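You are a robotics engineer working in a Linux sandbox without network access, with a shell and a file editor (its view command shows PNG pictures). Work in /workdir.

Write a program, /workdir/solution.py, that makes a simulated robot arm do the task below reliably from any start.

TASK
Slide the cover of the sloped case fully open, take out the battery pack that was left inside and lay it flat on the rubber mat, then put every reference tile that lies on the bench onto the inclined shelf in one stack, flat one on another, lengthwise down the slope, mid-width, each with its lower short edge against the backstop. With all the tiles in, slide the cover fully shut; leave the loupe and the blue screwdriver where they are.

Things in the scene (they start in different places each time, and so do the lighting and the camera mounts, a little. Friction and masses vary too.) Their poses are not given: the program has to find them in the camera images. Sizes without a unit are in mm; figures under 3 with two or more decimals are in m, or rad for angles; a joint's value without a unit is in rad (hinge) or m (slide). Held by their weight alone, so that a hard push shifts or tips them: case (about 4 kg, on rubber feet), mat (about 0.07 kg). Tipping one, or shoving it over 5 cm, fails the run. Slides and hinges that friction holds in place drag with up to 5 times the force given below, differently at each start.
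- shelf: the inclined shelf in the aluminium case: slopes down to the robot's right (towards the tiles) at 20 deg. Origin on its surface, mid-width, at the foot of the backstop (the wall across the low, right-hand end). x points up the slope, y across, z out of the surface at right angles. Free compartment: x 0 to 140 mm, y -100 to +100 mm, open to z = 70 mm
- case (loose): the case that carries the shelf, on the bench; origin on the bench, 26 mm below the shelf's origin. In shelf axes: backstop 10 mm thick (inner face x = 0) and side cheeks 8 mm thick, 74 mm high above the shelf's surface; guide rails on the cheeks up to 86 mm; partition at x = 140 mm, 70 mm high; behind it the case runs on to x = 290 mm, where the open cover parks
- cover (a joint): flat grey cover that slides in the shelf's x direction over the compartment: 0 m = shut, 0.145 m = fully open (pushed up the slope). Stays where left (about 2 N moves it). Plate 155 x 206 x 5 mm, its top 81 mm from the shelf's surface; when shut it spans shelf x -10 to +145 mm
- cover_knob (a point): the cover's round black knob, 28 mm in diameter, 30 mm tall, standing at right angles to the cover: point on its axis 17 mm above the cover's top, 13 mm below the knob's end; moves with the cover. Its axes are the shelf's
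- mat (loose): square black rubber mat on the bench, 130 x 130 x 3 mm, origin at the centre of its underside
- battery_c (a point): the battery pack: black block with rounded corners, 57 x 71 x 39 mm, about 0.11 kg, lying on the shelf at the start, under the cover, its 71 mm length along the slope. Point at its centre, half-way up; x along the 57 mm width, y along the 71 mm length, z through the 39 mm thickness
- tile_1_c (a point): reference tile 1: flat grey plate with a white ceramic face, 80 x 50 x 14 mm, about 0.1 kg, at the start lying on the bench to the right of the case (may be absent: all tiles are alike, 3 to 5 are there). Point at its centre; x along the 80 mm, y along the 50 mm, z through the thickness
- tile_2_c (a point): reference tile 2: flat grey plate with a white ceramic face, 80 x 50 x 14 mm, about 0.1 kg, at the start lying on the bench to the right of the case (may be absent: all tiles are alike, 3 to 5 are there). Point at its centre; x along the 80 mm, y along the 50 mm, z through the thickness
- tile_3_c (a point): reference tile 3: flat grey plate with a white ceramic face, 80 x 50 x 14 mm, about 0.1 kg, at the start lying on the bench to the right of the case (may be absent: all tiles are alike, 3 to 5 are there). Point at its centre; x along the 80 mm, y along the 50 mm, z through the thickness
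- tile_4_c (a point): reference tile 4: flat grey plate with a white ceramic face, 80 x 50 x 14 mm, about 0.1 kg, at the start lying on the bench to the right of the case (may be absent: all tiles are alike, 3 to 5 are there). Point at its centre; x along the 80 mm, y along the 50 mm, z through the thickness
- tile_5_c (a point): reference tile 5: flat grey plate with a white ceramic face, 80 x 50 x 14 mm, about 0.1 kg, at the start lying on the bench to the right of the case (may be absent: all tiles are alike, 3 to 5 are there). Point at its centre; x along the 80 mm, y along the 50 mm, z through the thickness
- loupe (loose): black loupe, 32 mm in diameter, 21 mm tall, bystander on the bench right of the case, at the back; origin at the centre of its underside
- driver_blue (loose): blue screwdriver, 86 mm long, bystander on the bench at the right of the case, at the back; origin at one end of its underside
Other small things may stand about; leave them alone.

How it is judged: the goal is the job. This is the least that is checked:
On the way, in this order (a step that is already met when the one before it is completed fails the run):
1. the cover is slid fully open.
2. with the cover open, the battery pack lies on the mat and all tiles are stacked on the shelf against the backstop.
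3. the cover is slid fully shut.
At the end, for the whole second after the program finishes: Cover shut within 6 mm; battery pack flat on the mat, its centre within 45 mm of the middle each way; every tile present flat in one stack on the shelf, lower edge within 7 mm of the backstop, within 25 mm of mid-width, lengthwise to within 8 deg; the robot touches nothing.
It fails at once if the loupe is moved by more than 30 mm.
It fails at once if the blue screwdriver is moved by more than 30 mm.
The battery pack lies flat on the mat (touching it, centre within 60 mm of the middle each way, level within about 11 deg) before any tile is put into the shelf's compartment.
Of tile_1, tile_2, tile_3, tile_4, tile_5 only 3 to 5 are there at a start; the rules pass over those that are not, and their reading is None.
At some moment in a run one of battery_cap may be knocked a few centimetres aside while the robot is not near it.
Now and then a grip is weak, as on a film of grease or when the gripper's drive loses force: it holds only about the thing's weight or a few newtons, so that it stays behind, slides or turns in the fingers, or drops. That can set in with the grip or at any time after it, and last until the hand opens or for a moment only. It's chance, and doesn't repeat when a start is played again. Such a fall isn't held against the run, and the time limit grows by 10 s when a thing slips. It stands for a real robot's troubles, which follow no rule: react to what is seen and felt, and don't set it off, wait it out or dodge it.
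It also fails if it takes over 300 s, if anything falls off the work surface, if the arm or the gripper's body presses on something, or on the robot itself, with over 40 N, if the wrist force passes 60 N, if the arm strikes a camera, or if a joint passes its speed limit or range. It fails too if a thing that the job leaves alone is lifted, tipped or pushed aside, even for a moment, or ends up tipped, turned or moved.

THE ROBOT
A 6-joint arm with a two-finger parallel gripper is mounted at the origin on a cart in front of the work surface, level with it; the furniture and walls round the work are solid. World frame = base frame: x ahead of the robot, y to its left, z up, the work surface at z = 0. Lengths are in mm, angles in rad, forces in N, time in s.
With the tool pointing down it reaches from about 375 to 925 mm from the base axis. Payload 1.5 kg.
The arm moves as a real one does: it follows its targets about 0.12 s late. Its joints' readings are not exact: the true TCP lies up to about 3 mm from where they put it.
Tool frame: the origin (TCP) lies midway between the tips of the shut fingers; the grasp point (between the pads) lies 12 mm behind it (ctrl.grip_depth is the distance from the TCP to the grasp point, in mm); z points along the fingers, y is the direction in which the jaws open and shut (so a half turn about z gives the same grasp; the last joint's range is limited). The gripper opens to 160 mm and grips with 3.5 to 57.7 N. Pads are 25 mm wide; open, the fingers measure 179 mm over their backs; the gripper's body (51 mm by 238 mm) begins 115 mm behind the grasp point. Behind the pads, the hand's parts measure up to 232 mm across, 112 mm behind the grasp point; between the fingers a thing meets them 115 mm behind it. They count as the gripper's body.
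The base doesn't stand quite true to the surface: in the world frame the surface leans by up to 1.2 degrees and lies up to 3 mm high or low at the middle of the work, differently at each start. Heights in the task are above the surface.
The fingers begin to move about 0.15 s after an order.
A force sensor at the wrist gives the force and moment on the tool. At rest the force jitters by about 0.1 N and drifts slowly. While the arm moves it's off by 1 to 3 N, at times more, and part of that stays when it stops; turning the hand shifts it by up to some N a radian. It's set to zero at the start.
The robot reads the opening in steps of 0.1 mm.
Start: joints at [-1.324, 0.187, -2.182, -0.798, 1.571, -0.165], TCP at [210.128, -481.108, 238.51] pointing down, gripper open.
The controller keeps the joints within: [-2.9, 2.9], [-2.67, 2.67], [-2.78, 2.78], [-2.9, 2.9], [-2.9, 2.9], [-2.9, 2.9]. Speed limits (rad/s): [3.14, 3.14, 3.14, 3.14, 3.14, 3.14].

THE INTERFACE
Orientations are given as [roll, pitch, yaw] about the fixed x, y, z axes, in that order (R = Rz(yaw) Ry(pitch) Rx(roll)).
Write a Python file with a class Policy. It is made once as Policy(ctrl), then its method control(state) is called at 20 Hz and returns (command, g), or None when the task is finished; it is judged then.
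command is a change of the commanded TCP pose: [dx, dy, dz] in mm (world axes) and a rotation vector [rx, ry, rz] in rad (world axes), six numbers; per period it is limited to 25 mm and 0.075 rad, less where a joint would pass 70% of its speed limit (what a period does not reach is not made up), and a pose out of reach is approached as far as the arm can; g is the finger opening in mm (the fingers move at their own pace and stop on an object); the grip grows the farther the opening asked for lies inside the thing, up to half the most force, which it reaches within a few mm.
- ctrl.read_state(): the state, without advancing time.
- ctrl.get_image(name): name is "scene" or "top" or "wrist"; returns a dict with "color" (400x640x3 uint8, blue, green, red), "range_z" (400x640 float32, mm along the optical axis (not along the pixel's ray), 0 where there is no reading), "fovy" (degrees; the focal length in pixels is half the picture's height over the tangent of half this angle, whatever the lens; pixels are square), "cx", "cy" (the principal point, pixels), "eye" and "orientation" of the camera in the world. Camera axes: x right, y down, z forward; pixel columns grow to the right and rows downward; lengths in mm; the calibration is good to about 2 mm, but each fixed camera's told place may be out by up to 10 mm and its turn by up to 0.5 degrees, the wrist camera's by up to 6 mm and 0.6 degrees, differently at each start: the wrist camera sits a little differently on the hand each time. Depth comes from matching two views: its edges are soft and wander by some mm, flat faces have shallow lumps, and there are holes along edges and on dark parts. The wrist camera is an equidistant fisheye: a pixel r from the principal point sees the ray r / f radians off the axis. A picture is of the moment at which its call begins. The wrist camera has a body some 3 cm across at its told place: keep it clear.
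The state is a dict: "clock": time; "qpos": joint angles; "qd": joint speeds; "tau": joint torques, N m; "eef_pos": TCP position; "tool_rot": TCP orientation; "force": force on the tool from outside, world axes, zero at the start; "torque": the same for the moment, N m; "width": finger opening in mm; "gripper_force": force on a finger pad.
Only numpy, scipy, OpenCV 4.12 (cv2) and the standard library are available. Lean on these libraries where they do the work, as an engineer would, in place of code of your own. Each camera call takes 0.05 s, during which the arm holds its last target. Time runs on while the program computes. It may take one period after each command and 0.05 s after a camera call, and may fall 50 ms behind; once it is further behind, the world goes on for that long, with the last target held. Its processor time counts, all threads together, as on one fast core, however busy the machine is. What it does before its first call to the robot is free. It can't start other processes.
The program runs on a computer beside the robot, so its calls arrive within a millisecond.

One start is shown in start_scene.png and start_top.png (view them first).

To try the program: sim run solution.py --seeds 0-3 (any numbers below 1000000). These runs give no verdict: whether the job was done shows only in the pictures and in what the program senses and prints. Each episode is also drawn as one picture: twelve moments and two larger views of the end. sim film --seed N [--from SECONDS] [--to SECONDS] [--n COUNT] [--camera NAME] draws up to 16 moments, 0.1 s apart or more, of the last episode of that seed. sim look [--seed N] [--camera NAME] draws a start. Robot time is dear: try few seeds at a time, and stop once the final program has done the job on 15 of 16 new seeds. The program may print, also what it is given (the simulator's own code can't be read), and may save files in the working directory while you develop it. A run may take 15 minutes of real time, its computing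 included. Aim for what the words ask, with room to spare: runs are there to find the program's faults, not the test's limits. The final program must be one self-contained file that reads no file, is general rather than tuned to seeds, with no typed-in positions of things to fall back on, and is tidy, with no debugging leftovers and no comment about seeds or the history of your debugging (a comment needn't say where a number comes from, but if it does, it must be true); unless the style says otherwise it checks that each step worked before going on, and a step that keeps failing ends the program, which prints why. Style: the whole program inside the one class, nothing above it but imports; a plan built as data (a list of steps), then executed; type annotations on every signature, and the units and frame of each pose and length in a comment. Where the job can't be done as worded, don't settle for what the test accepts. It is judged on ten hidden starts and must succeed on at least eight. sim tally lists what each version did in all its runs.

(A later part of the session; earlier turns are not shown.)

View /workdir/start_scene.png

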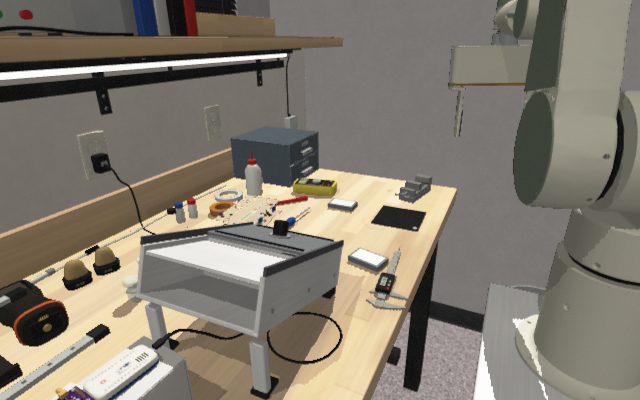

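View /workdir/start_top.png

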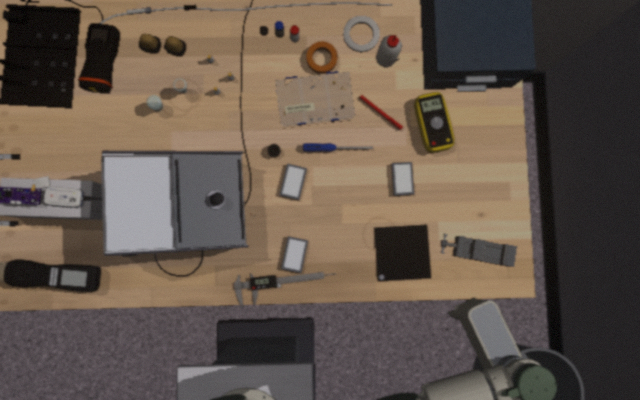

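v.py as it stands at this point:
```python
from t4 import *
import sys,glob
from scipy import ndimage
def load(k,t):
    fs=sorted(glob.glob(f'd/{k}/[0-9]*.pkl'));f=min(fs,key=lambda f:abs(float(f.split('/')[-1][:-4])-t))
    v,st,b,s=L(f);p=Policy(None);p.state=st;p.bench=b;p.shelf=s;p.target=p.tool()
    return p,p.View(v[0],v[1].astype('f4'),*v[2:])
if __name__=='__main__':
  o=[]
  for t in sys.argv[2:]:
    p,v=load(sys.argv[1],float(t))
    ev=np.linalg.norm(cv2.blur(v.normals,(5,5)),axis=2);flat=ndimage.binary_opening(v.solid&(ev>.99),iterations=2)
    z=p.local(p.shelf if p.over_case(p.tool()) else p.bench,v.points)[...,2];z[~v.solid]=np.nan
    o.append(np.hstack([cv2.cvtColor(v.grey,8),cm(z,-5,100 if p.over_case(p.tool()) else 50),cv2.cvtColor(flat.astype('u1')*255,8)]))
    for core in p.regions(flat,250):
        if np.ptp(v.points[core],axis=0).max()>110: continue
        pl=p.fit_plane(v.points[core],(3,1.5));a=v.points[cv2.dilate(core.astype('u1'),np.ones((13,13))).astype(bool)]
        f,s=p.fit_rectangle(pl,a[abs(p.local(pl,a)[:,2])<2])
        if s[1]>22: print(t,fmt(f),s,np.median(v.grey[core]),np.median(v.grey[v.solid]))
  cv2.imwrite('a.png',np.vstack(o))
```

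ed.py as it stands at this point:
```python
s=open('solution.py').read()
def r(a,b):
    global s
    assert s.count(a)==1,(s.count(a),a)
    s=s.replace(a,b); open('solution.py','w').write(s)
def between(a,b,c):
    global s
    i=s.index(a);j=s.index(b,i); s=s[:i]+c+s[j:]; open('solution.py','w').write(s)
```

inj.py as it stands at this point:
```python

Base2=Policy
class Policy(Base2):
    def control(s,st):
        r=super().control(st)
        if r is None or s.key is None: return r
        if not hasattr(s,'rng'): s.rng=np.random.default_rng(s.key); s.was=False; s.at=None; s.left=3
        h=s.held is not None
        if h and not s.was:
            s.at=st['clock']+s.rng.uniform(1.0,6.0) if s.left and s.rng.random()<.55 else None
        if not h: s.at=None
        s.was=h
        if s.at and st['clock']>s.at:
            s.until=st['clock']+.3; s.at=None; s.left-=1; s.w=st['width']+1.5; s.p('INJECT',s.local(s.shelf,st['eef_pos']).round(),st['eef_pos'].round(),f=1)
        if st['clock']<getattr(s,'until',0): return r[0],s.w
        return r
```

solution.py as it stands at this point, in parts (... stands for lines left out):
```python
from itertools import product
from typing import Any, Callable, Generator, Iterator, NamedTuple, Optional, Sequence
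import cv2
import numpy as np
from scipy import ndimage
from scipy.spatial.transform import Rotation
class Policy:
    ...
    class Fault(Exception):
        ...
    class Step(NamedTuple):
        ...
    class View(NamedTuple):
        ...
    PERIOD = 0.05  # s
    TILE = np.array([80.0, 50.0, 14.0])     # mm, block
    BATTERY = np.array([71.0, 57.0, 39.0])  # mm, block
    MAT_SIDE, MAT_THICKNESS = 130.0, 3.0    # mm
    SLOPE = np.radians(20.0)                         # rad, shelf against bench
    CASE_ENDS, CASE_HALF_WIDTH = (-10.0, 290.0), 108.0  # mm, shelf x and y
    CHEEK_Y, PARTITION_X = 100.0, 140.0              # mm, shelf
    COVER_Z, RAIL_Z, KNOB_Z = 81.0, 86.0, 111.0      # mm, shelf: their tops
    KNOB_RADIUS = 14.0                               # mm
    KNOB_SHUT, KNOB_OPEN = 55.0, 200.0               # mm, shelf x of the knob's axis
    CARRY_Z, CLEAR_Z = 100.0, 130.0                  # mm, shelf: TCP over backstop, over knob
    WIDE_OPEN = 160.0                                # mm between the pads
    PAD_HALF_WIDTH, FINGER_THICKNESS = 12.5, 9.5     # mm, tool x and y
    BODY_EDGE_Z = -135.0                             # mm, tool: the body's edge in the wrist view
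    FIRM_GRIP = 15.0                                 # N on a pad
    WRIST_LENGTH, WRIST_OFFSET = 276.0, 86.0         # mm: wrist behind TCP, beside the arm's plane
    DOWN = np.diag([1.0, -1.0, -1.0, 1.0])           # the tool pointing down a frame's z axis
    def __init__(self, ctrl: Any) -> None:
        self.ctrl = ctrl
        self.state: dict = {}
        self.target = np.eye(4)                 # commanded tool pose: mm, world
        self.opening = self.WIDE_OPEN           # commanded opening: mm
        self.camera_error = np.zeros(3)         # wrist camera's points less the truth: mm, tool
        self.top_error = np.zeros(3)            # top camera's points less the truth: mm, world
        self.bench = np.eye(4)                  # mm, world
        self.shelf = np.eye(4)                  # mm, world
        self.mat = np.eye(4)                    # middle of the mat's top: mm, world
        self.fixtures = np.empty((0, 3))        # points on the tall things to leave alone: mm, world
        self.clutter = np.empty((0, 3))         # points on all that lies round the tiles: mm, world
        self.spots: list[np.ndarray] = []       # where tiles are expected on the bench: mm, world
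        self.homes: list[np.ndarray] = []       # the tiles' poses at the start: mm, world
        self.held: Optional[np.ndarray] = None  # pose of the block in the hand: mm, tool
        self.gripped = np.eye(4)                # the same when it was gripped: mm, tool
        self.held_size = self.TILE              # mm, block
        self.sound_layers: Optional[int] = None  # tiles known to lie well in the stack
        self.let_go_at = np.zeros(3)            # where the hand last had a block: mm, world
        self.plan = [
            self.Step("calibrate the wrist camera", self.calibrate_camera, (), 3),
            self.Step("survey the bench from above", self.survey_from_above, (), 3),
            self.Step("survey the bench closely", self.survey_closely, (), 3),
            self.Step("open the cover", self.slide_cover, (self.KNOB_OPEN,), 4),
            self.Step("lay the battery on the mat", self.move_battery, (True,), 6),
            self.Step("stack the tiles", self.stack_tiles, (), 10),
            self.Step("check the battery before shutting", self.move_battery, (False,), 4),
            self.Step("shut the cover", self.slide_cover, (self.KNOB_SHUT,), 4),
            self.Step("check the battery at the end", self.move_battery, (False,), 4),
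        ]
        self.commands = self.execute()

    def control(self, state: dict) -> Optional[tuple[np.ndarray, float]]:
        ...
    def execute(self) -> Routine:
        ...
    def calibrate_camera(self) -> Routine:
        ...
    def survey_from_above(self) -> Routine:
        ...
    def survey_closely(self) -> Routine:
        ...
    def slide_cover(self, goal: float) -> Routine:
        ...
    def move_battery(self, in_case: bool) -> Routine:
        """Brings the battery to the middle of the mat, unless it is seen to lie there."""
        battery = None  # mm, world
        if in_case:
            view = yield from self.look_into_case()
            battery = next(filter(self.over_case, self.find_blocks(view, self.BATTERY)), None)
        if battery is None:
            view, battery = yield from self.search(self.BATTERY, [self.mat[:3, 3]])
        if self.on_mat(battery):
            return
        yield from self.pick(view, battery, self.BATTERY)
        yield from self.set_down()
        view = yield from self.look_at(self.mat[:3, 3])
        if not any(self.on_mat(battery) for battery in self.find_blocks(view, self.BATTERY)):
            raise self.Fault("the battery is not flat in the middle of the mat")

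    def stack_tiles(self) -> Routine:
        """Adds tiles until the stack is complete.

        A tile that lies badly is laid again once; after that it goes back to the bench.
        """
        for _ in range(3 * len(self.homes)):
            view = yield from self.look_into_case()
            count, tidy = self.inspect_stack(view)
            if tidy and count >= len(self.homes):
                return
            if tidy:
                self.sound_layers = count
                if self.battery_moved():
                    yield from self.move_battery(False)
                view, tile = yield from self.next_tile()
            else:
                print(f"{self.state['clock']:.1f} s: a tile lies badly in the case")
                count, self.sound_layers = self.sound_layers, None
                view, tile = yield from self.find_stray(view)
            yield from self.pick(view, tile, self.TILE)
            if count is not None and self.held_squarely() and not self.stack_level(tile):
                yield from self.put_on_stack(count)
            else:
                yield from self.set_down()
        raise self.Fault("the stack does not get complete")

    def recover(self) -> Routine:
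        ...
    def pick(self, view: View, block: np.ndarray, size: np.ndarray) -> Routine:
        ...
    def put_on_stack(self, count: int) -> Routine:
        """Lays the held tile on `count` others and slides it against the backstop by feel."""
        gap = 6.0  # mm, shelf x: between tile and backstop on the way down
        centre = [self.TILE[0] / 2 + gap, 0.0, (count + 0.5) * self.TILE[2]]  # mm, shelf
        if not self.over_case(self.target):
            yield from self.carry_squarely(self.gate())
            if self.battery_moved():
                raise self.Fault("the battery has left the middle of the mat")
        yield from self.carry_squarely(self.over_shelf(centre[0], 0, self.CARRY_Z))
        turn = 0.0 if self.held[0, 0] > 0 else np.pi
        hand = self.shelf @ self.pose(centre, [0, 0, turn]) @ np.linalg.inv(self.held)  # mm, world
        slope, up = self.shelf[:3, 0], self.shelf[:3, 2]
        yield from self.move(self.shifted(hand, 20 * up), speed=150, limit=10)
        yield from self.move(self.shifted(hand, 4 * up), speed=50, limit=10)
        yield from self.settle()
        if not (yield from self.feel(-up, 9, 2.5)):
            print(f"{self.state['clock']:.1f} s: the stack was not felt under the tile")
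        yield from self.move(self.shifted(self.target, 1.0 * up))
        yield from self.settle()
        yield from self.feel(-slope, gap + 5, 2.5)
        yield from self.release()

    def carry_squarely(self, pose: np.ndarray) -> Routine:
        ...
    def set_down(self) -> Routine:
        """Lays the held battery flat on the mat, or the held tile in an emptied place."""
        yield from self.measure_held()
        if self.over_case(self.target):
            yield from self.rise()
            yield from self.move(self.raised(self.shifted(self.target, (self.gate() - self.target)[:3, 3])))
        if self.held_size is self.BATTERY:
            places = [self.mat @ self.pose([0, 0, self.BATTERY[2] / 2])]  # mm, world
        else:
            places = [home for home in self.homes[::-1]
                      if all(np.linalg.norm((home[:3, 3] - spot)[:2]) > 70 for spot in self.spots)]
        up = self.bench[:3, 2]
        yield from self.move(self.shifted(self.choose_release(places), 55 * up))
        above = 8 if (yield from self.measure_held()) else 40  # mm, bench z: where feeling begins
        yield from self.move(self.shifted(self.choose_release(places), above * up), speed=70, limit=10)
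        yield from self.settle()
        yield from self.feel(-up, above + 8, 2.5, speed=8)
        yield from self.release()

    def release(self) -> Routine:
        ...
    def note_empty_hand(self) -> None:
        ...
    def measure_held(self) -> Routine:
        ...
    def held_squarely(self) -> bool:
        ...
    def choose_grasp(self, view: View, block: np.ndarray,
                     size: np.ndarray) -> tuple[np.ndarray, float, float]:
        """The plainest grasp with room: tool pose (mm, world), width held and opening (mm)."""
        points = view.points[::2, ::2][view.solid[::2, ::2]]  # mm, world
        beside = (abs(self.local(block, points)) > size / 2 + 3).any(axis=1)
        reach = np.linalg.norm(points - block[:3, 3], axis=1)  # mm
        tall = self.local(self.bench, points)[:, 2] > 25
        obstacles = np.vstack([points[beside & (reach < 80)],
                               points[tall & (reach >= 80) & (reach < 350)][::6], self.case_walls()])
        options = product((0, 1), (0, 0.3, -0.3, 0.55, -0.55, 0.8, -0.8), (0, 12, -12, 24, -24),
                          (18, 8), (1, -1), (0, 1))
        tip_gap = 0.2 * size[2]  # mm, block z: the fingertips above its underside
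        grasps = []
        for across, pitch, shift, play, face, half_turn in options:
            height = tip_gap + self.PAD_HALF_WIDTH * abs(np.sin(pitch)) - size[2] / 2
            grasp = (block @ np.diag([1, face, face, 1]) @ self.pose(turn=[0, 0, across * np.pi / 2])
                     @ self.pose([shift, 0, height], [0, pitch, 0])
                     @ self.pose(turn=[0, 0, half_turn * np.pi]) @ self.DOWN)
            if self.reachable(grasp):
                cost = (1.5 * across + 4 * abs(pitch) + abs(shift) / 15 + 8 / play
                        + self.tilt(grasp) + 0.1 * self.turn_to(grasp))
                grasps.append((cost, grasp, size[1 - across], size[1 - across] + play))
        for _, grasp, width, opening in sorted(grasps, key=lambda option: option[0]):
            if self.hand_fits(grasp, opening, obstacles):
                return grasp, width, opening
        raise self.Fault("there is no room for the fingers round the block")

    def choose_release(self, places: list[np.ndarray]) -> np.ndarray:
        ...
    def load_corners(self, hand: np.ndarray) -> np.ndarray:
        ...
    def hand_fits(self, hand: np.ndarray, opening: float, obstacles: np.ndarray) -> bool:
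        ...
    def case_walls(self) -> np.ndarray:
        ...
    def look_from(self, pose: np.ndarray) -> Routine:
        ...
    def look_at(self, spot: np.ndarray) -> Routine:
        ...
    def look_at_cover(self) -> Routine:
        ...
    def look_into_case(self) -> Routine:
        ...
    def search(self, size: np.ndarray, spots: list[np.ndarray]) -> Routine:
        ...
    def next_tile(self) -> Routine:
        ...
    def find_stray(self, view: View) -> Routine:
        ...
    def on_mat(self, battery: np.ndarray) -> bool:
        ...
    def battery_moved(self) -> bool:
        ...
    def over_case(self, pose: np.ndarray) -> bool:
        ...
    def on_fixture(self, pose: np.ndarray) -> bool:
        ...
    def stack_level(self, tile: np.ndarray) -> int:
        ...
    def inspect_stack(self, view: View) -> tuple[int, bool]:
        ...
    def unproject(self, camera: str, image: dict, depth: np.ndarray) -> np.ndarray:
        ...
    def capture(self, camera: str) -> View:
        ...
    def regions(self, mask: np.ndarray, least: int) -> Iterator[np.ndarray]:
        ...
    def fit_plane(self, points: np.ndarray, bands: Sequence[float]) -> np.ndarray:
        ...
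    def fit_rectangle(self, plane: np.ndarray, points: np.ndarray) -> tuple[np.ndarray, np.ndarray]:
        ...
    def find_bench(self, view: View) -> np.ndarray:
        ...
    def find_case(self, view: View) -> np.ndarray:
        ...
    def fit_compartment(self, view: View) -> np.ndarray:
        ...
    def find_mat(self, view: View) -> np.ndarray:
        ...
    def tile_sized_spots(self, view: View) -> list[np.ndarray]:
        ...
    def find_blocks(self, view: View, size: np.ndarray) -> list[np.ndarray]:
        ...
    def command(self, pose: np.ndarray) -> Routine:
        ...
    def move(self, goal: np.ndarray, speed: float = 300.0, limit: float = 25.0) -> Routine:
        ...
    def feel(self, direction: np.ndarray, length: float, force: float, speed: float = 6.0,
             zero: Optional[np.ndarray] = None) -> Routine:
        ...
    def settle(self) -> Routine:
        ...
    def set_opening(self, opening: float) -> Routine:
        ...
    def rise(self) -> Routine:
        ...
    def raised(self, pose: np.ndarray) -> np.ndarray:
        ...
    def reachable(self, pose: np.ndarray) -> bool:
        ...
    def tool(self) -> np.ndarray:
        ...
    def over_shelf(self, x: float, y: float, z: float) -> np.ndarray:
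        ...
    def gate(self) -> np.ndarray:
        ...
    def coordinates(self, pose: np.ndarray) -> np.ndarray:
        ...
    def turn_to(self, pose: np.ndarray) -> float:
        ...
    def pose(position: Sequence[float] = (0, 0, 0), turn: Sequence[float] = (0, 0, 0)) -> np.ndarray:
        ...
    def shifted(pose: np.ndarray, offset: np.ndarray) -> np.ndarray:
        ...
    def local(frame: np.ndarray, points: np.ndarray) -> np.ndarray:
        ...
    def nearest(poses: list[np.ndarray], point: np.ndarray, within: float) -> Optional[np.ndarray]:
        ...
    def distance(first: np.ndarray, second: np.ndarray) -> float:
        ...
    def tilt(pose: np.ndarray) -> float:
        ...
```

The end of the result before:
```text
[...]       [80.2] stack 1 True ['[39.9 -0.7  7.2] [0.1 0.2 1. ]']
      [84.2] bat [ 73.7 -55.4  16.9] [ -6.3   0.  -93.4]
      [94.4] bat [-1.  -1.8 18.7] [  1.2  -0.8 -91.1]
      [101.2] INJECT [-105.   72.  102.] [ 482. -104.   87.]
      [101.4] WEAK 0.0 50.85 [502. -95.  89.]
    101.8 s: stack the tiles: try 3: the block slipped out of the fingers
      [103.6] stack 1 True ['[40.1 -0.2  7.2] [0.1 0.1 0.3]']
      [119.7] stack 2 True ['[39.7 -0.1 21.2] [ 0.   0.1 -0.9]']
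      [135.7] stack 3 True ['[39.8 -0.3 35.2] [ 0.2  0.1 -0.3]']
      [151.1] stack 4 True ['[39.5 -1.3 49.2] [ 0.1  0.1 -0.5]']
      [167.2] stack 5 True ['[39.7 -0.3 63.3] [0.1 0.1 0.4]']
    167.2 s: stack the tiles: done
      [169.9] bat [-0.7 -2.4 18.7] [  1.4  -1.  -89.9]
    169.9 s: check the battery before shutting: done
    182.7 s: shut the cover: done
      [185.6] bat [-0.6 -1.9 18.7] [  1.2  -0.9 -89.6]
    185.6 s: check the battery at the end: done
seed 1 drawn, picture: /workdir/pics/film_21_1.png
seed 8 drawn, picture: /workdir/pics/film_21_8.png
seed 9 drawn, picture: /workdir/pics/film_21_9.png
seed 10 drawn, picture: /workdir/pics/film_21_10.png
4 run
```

```bash
cd /workdir; python3 -c "
from v import *
for i,(st,T,o,h) in enumerate(L('d/450523/log.pkl')):
  t=st['clock']
  if (39.3<t<41.6 and i%3==0) or 79.3<t<79.7: print(round(t,2),round(st['gripper_force'],1),st['width'],end=' | ')
"; python3 - <<'E'
from ed import *
r('''        battery = None  # mm, world
''','''        self.battery_checked = False
        battery = None  # mm, world
''')
between('''        if self.on_mat(battery):
''','''    def stack_tiles''','''        if not self.on_mat(battery):
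            yield from self.pick(view, battery, self.BATTERY)
            yield from self.set_down()
            view = yield from self.look_at(self.mat[:3, 3])
            if not any(map(self.on_mat, self.find_blocks(view, self.BATTERY))):
                raise self.Fault("the battery is not flat in the middle of the mat")
        self.battery_checked = True

''')
r('''                if self.battery_moved():
                    yield''','''                if not self.battery_checked or self.battery_moved():
                    yield''')
r('''        self.let_go_at = np.zeros(3)''','''        self.battery_checked = False            # seen flat on the mat since it was last handled
        self.let_go_at = np.zeros(3)''')
r('''            if self.battery_moved():
                raise''','''            if self.state["gripper_force"] < self.FIRM_GRIP:
                raise self.Fault("the grip has gone weak")
            if self.battery_moved():
                raise''')
r("for home in self.homes[::-1]\n","for home in sorted(self.homes, key=lambda pose: self.distance(pose, self.target))\n")
between('''        options = product((0, 1)''','''        for _, grasp, width''','''        pitches = (0, 0.3, -0.3, 0.55, -0.55, 0.8, -0.8)  # rad, about the jaws' axis
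        shifts = (0, 12, -12, 24, -24)  # mm, block: along the gripped sides
        tip_gaps = (0.2 * size[2], 0.5 * size[2])  # mm, block z: fingertips above the underside
        plays = (18, 8)  # mm, tool y: opening less the block's width
        grasps = []
        for across, face, pitch, half_turn in product((0, 1), (1, -1), pitches, (0, np.pi)):
            sides = block @ np.diag([1, face, face, 1]) @ self.pose(turn=[0, 0, across * np.pi / 2])
            turn = self.pose(turn=[0, pitch, 0]) @ self.pose(turn=[0, 0, half_turn]) @ self.DOWN
            if not self.reachable(sides @ turn):
                continue
            awkward = 1.5 * across + 4 * abs(pitch) + self.tilt(sides @ turn) + 0.1 * self.turn_to(sides @ turn)
            for shift, tip_gap, play in product(shifts, tip_gaps, plays):
                height = tip_gap + self.PAD_HALF_WIDTH * abs(np.sin(pitch)) - size[2] / 2  # mm, block z
                cost = awkward + abs(shift) / 15 + 4 * tip_gap / size[2] + 8 / play
                width = size[1 - across]
                grasps.append((cost, sides @ self.pose([shift, 0, height]) @ turn, width, width + play))
''')
E
sed -e "s/s.at=st\['clock'\]+s.rng.uniform(1.0,6.0) if s.left and s.rng.random()<.55 else None/s.at=s.rng.uniform(-60,46) if s.left and s.rng.random()<.6 else None/" -e "s/if s.at and st\['clock'\]>s.at:/q=s.local(s.shelf,st['eef_pos'])\n        if s.at and abs(q[0]-s.at)<8 and q[2]>80:/" inj.py > inj2.py
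cat solution.py hook.py inj2.py > dev.py && sim run dev.py --seeds 11-14 | grep -v -e knob -e 'survey.*done' -e calibrate
```

```text
39.45 13.4 49.946 | 39.6 12.8 49.946 | 39.75 12.8 49.946 | 39.9 12.8 49.946 | 40.05 12.8 49.946 | 40.2 12.8 49.946 | 40.35 12.8 49.946 | 40.5 12.8 49.946 | 40.65 12.8 49.946 | 40.8 12.8 49.946 | 40.95 12.8 49.946 | 41.1 12.8 49.946 | 41.25 12.8 49.946 | 79.32 28.8 49.833 | 79.37 21.6 49.833 | 79.42 11.4 49.946 | 79.47 10.6 49.946 | 79.52 8.5 48.702999999999996 | 79.57 0.0 41.696999999999996 | 79.62 0.0 39.324 | 79.67 0.0 38.419999999999995 | seed 11: ran (127.34 s, 1.54 s of it while the program computed)
  peaks (forces smoothed over 0.04 s; joint_speed as a share of its limit): {'wrist_N': 15.8, 'joint_speed': 0.46}
  printed:
    key 393662 cam [-4.9  2.4  0.9]
    16.0 s: open the cover: done
      [17.3] bat [-102.1 -426.2   57. ] [  0.8 -21.5 -94.6]
      [23.4] INJECT [ -7.  -3. 103.] [522. -19. 115.]
      [23.6] WEAK 0.0 56.839 [517. -55. 103.]
    24.0 s: lay the battery on the mat: try 1: the block slipped out of the fingers
      [30.4] bat [ -94.2 -301.6   17.9] [  1.8  -0.8 -87.2]
      [35.5] WEAK 12.691145846620202 56.048 [517. -74.   2.]
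    35.9 s: lay the battery on the mat: try 2: the block slipped out of the fingers
      [42.6] bat [ -79.7 -324.    18.1] [  1.7  -0.8 -85.4]
      [56.6] bat [-0.8  1.4 19.1] [  1.7  -0.9 -88.8]
    56.6 s: lay the battery on the mat: done
      [59.1] stack 0 True []
      [75.2] stack 1 True ['[39.5 -2.7  7.2] [-0.1 -0.1  1.1]']
      [91.2] stack 2 True ['[39.8 -2.3 21.2] [-0.1 -0.   0.3]']
      [107.2] stack 3 True ['[39.9 -1.4 35.3] [-0.1 -0.   0.3]']
    107.2 s: stack the tiles: done
      [109.8] bat [-0.9  1.7 19. ] [  1.7  -0.8 -90.4]
    109.8 s: check the battery before shutting: done
    123.0 s: shut the cover: done
      [125.8] bat [-1.2  2.1 19.1] [  1.6  -0.8 -90.1]
    125.8 s: check the battery at the end: done
seed 12: ran (144.26 s, 3.21 s of it while the program computed)
  peaks (forces smoothed over 0.04 s; joint_speed as a share of its limit): {'wrist_N': 10.93, 'joint_speed': 0.45}
  printed:
    key 389454 cam [ 1.9  0.  -5.2]
    15.6 s: open the cover: done
      [16.9] bat [ 452.3 -104.5   50.3] [  1.2 -20.5  -1.4]
      [31.2] bat [ 1.  -1.6 18.5] [ 1.5 -1.   0.4]
    31.2 s: lay the battery on the mat: done
      [33.9] stack 0 True []
      [50.2] stack 1 True ['[39.3 -0.1  7.1] [-0. -0.  0.]']
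      [59.4] INJECT [ 14.  -1. 101.] [524.  20. 126.]
      [59.6] WEAK 0.0 50.736999999999995 [526.  46. 136.]
    59.9 s: stack the tiles: try 1: the tile has turned in the fingers
    60.1 s: stack the tiles: try 2: the block slipped out of the fingers
      [62.0] stack 0 False []
    62.0 s: a tile lies badly in the case
    68.2 s: stack the tiles: try 3: something in the case is not recognised as a tile
      [69.2] stack 0 False []
    69.2 s: a tile lies badly in the case
    75.7 s: stack the tiles: try 4: something in the case is not recognised as a tile
      [76.7] stack 0 False []
    76.7 s: a tile lies badly in the case
    83.1 s: stack the tiles: try 5: something in the case is not recognised as a tile
      [84.1] stack 0 False []
    84.1 s: a tile lies badly in the case
    90.5 s: stack the tiles: try 6: something in the case is not recognised as a tile
      [91.5] stack 0 False []
    91.5 s: a tile lies badly in the case
    97.8 s: stack the tiles: try 7: something in the case is not recognised as a tile
      [98.8] stack 0 False []
    98.8 s: a tile lies badly in the case
    105.2 s: stack the tiles: try 8: something in the case is not recognised as a tile
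      [106.2] stack 0 False []
    106.2 s: a tile lies badly in the case
      [123.4] stack 1 True ['[39.3  0.3  7.1] [0.2 0.  0.7]']
      [132.5] INJECT [-16.   0. 100.] [521.  -8. 115.]
      [132.7] WEAK 0.0 50.736999999999995 [523.  28. 128.]
    133.1 s: stack the tiles: try 9: the block slipped out of the fingers
      [134.9] stack 0 False []
    134.9 s: a tile lies badly in the case
      [142.4] INJECT [33.  7. 80.] [519.  45. 113.]
      [142.6] WEAK 0.0 50.511 [519.  57. 146.]
    143.0 s: stack the tiles: try 10: the block slipped out of the fingers
    Stopping: could not stack the tiles in 10 tries.
seed 13: ran (109.66 s, 2.56 s of it while the program computed)
  peaks (forces smoothed over 0.04 s; joint_speed as a share of its limit): {'wrist_N': 9.0, 'joint_speed': 0.44}
  printed:
    key 446059 cam [-0.1  3.7 -3.9]
    15.0 s: open the cover: done
      [16.2] bat [ 444.4 -117.7   54.4] [  1.5 -21.5  -0.6]
      [21.2] INJECT [ 42. -10.  81.] [558.  47. 117.]
      [21.4] WEAK 0.0 56.839 [559.  39. 137.]
    21.9 s: lay the battery on the mat: try 1: the block slipped out of the fingers
      [23.6] bat [ 422.8 -135.9   64.2] [ 179.4  -69.2 -178.2]
      [31.0] INJECT [ 13. -13. 137.] [559.   0. 159.]
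      [31.2] WEAK 1.156470202258788 56.726 [552. -36. 140.]
    31.3 s: lay the battery on the mat: try 2: there is nowhere to lay the block down
    31.6 s: lay the battery on the mat: try 3: the block slipped out of the fingers
      [38.7] bat [ 323.8 -128.2   15.7] [  1.3  -0.9 -16.2]
      [52.4] bat [ 0.4 -3.1 18.9] [ 1.8 -1.   1.2]
    52.4 s: lay the battery on the mat: done
      [55.0] stack 0 True []
    63.5 s: stack the tiles: try 1: the battery has left the middle of the mat
      [72.5] stack 0 True []
      [75.3] bat [-45.2 -24.7  19. ] [ 1.3 -0.8  7.3]
      [87.5] bat [ 0.5 -1.7 18.9] [ 1.6 -1.   0.2]
      [96.8] INJECT [ 38.  -0. 100.] [547.  37. 134.]
      [97.0] WEAK 0.0 50.736999999999995 [548.  45. 137.]
    97.1 s: stack the tiles: try 2: the tile has turned in the fingers
    97.5 s: stack the tiles: try 3: the block slipped out of the fingers
      [99.3] stack 0 False ['[  7.2 -55.9  24.8] [89.3  0.1 90.2]']
    99.3 s: a tile lies badly in the case
    99.3 s: stack the tiles: try 4: there is no room for the fingers round the block
      [100.2] stack 0 False ['[  7.  -55.5  24.7] [89.  -0.1 90. ]']
    100.2 s: a tile lies badly in the case
    100.2 s: stack the tiles: try 5: there is no room for the fingers round the block
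      [101.1] stack 0 False []
    101.1 s: a tile lies badly in the case
    103.8 s: stack the tiles: try 6: there is no room for the fingers round the block
      [105.2] stack 0 False ['[  7.1 -55.1  24.7] [89.1 -0.2 89.9]']
    105.2 s: a tile lies badly in the case
    105.2 s: stack the tiles: try 7: there is no room for the fingers round the block
      [106.1] stack 0 False ['[  6.9 -55.5  24.6] [89.  -0.2 90. ]']
    106.1 s: a tile lies badly in the case
    106.1 s: stack the tiles: try 8: there is no room for the fingers round the block
      [107.1] stack 0 False ['[  7.  -55.5  24.8] [89.3 -0.3 90. ]']
    107.1 s: a tile lies badly in the case
    107.1 s: stack the tiles: try 9: there is no room for the fingers round the block
      [108.0] stack 0 False ['[  7.1 -54.9  24.7] [89.1  0.3 90.1]']
    108.0 s: a tile lies badly in the case
    108.0 s: stack the tiles: try 10: there is no room for the fingers round the block
    Stopping: could not stack the tiles in 10 tries.
seed 14: ran (169.12 s, 2.57 s of it while the program computed)
  peaks (forces smoothed over 0.04 s; joint_speed as a share of its limit): {'wrist_N': 15.68, 'joint_speed': 0.43}
  printed:
    key 392022 cam [-2.8  1.8 -2.1]
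    16.0 s: open the cover: done
      [17.2] bat [ 414.1 -144.2   50.5] [  2.7 -20.6  -0.1]
      [23.2] INJECT [ 19.  -5. 103.] [549.   1. 127.]
      [23.4] WEAK 0.0 56.839 [551. -33. 114.]
    23.7 s: lay the battery on the mat: try 1: the block slipped out of the fingers
      [30.2] bat [ 265.1 -206.4   13.2] [ 0.6 -0.5 64.7]
      [34.8] WEAK 11.16349171847105 55.934999999999995 [ 613. -101.  101.]
      [34.9] firm 28.846381200100346 55.596 [ 613. -101.  107.]
      [41.7] bat [-0.  -0.9 19.2] [ -0.3   0.3 -88.6]
    41.7 s: lay the battery on the mat: done
      [44.2] stack 0 True []
      [54.3] INJECT [-35.   0. 100.] [549. -50. 105.]
      [54.5] WEAK 0.0 50.736999999999995 [546. -12. 119.]
    54.9 s: stack the tiles: try 1: the block slipped out of the fingers
      [56.7] stack 0 False ['[ 7.1 -0.5 40.1] [-97.4  89.7 -97.4]']
    56.7 s: a tile lies badly in the case
      [64.4] INJECT [-31.  -3. 152.] [553. -63. 155.]
      [64.6] WEAK 0.0 50.511 [555. -70. 149.]
    64.9 s: stack the tiles: try 2: the block slipped out of the fingers
      [66.4] stack 0 True []
      [85.0] stack 1 True ['[39.9 -0.1  7.3] [ 0.2  0.1 -0.3]']
      [101.7] stack 2 True ['[39.7  0.2 21.4] [ 0.1  0.1 -0.3]']
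      [117.8] stack 3 True ['[39.6  0.1 35.4] [0.  0.  0.3]']
      [133.6] stack 4 True ['[39.8 -0.9 49.5] [ 0.1  0.  -0.6]']
      [149.5] stack 5 True ['[39.6 -0.  63.5] [ 0.  -0.  -0.7]']
    149.5 s: stack the tiles: done
      [152.2] bat [ 0.3 -1.  19. ] [ -0.4   0.4 -88.2]
    152.2 s: check the battery before shutting: done
    164.8 s: shut the cover: done
      [167.6] bat [-0.2 -0.8 19. ] [ -0.4   0.3 -90.1]
    167.6 s: check the battery at the end: done
seed 11 drawn, picture: /workdir/pics/film_25_11.png
seed 12 drawn, picture: /workdir/pics/film_25_12.png
seed 13 drawn, picture: /workdir/pics/film_25_13.png
seed 14 drawn, picture: /workdir/pics/film_25_14.png
4 run
```

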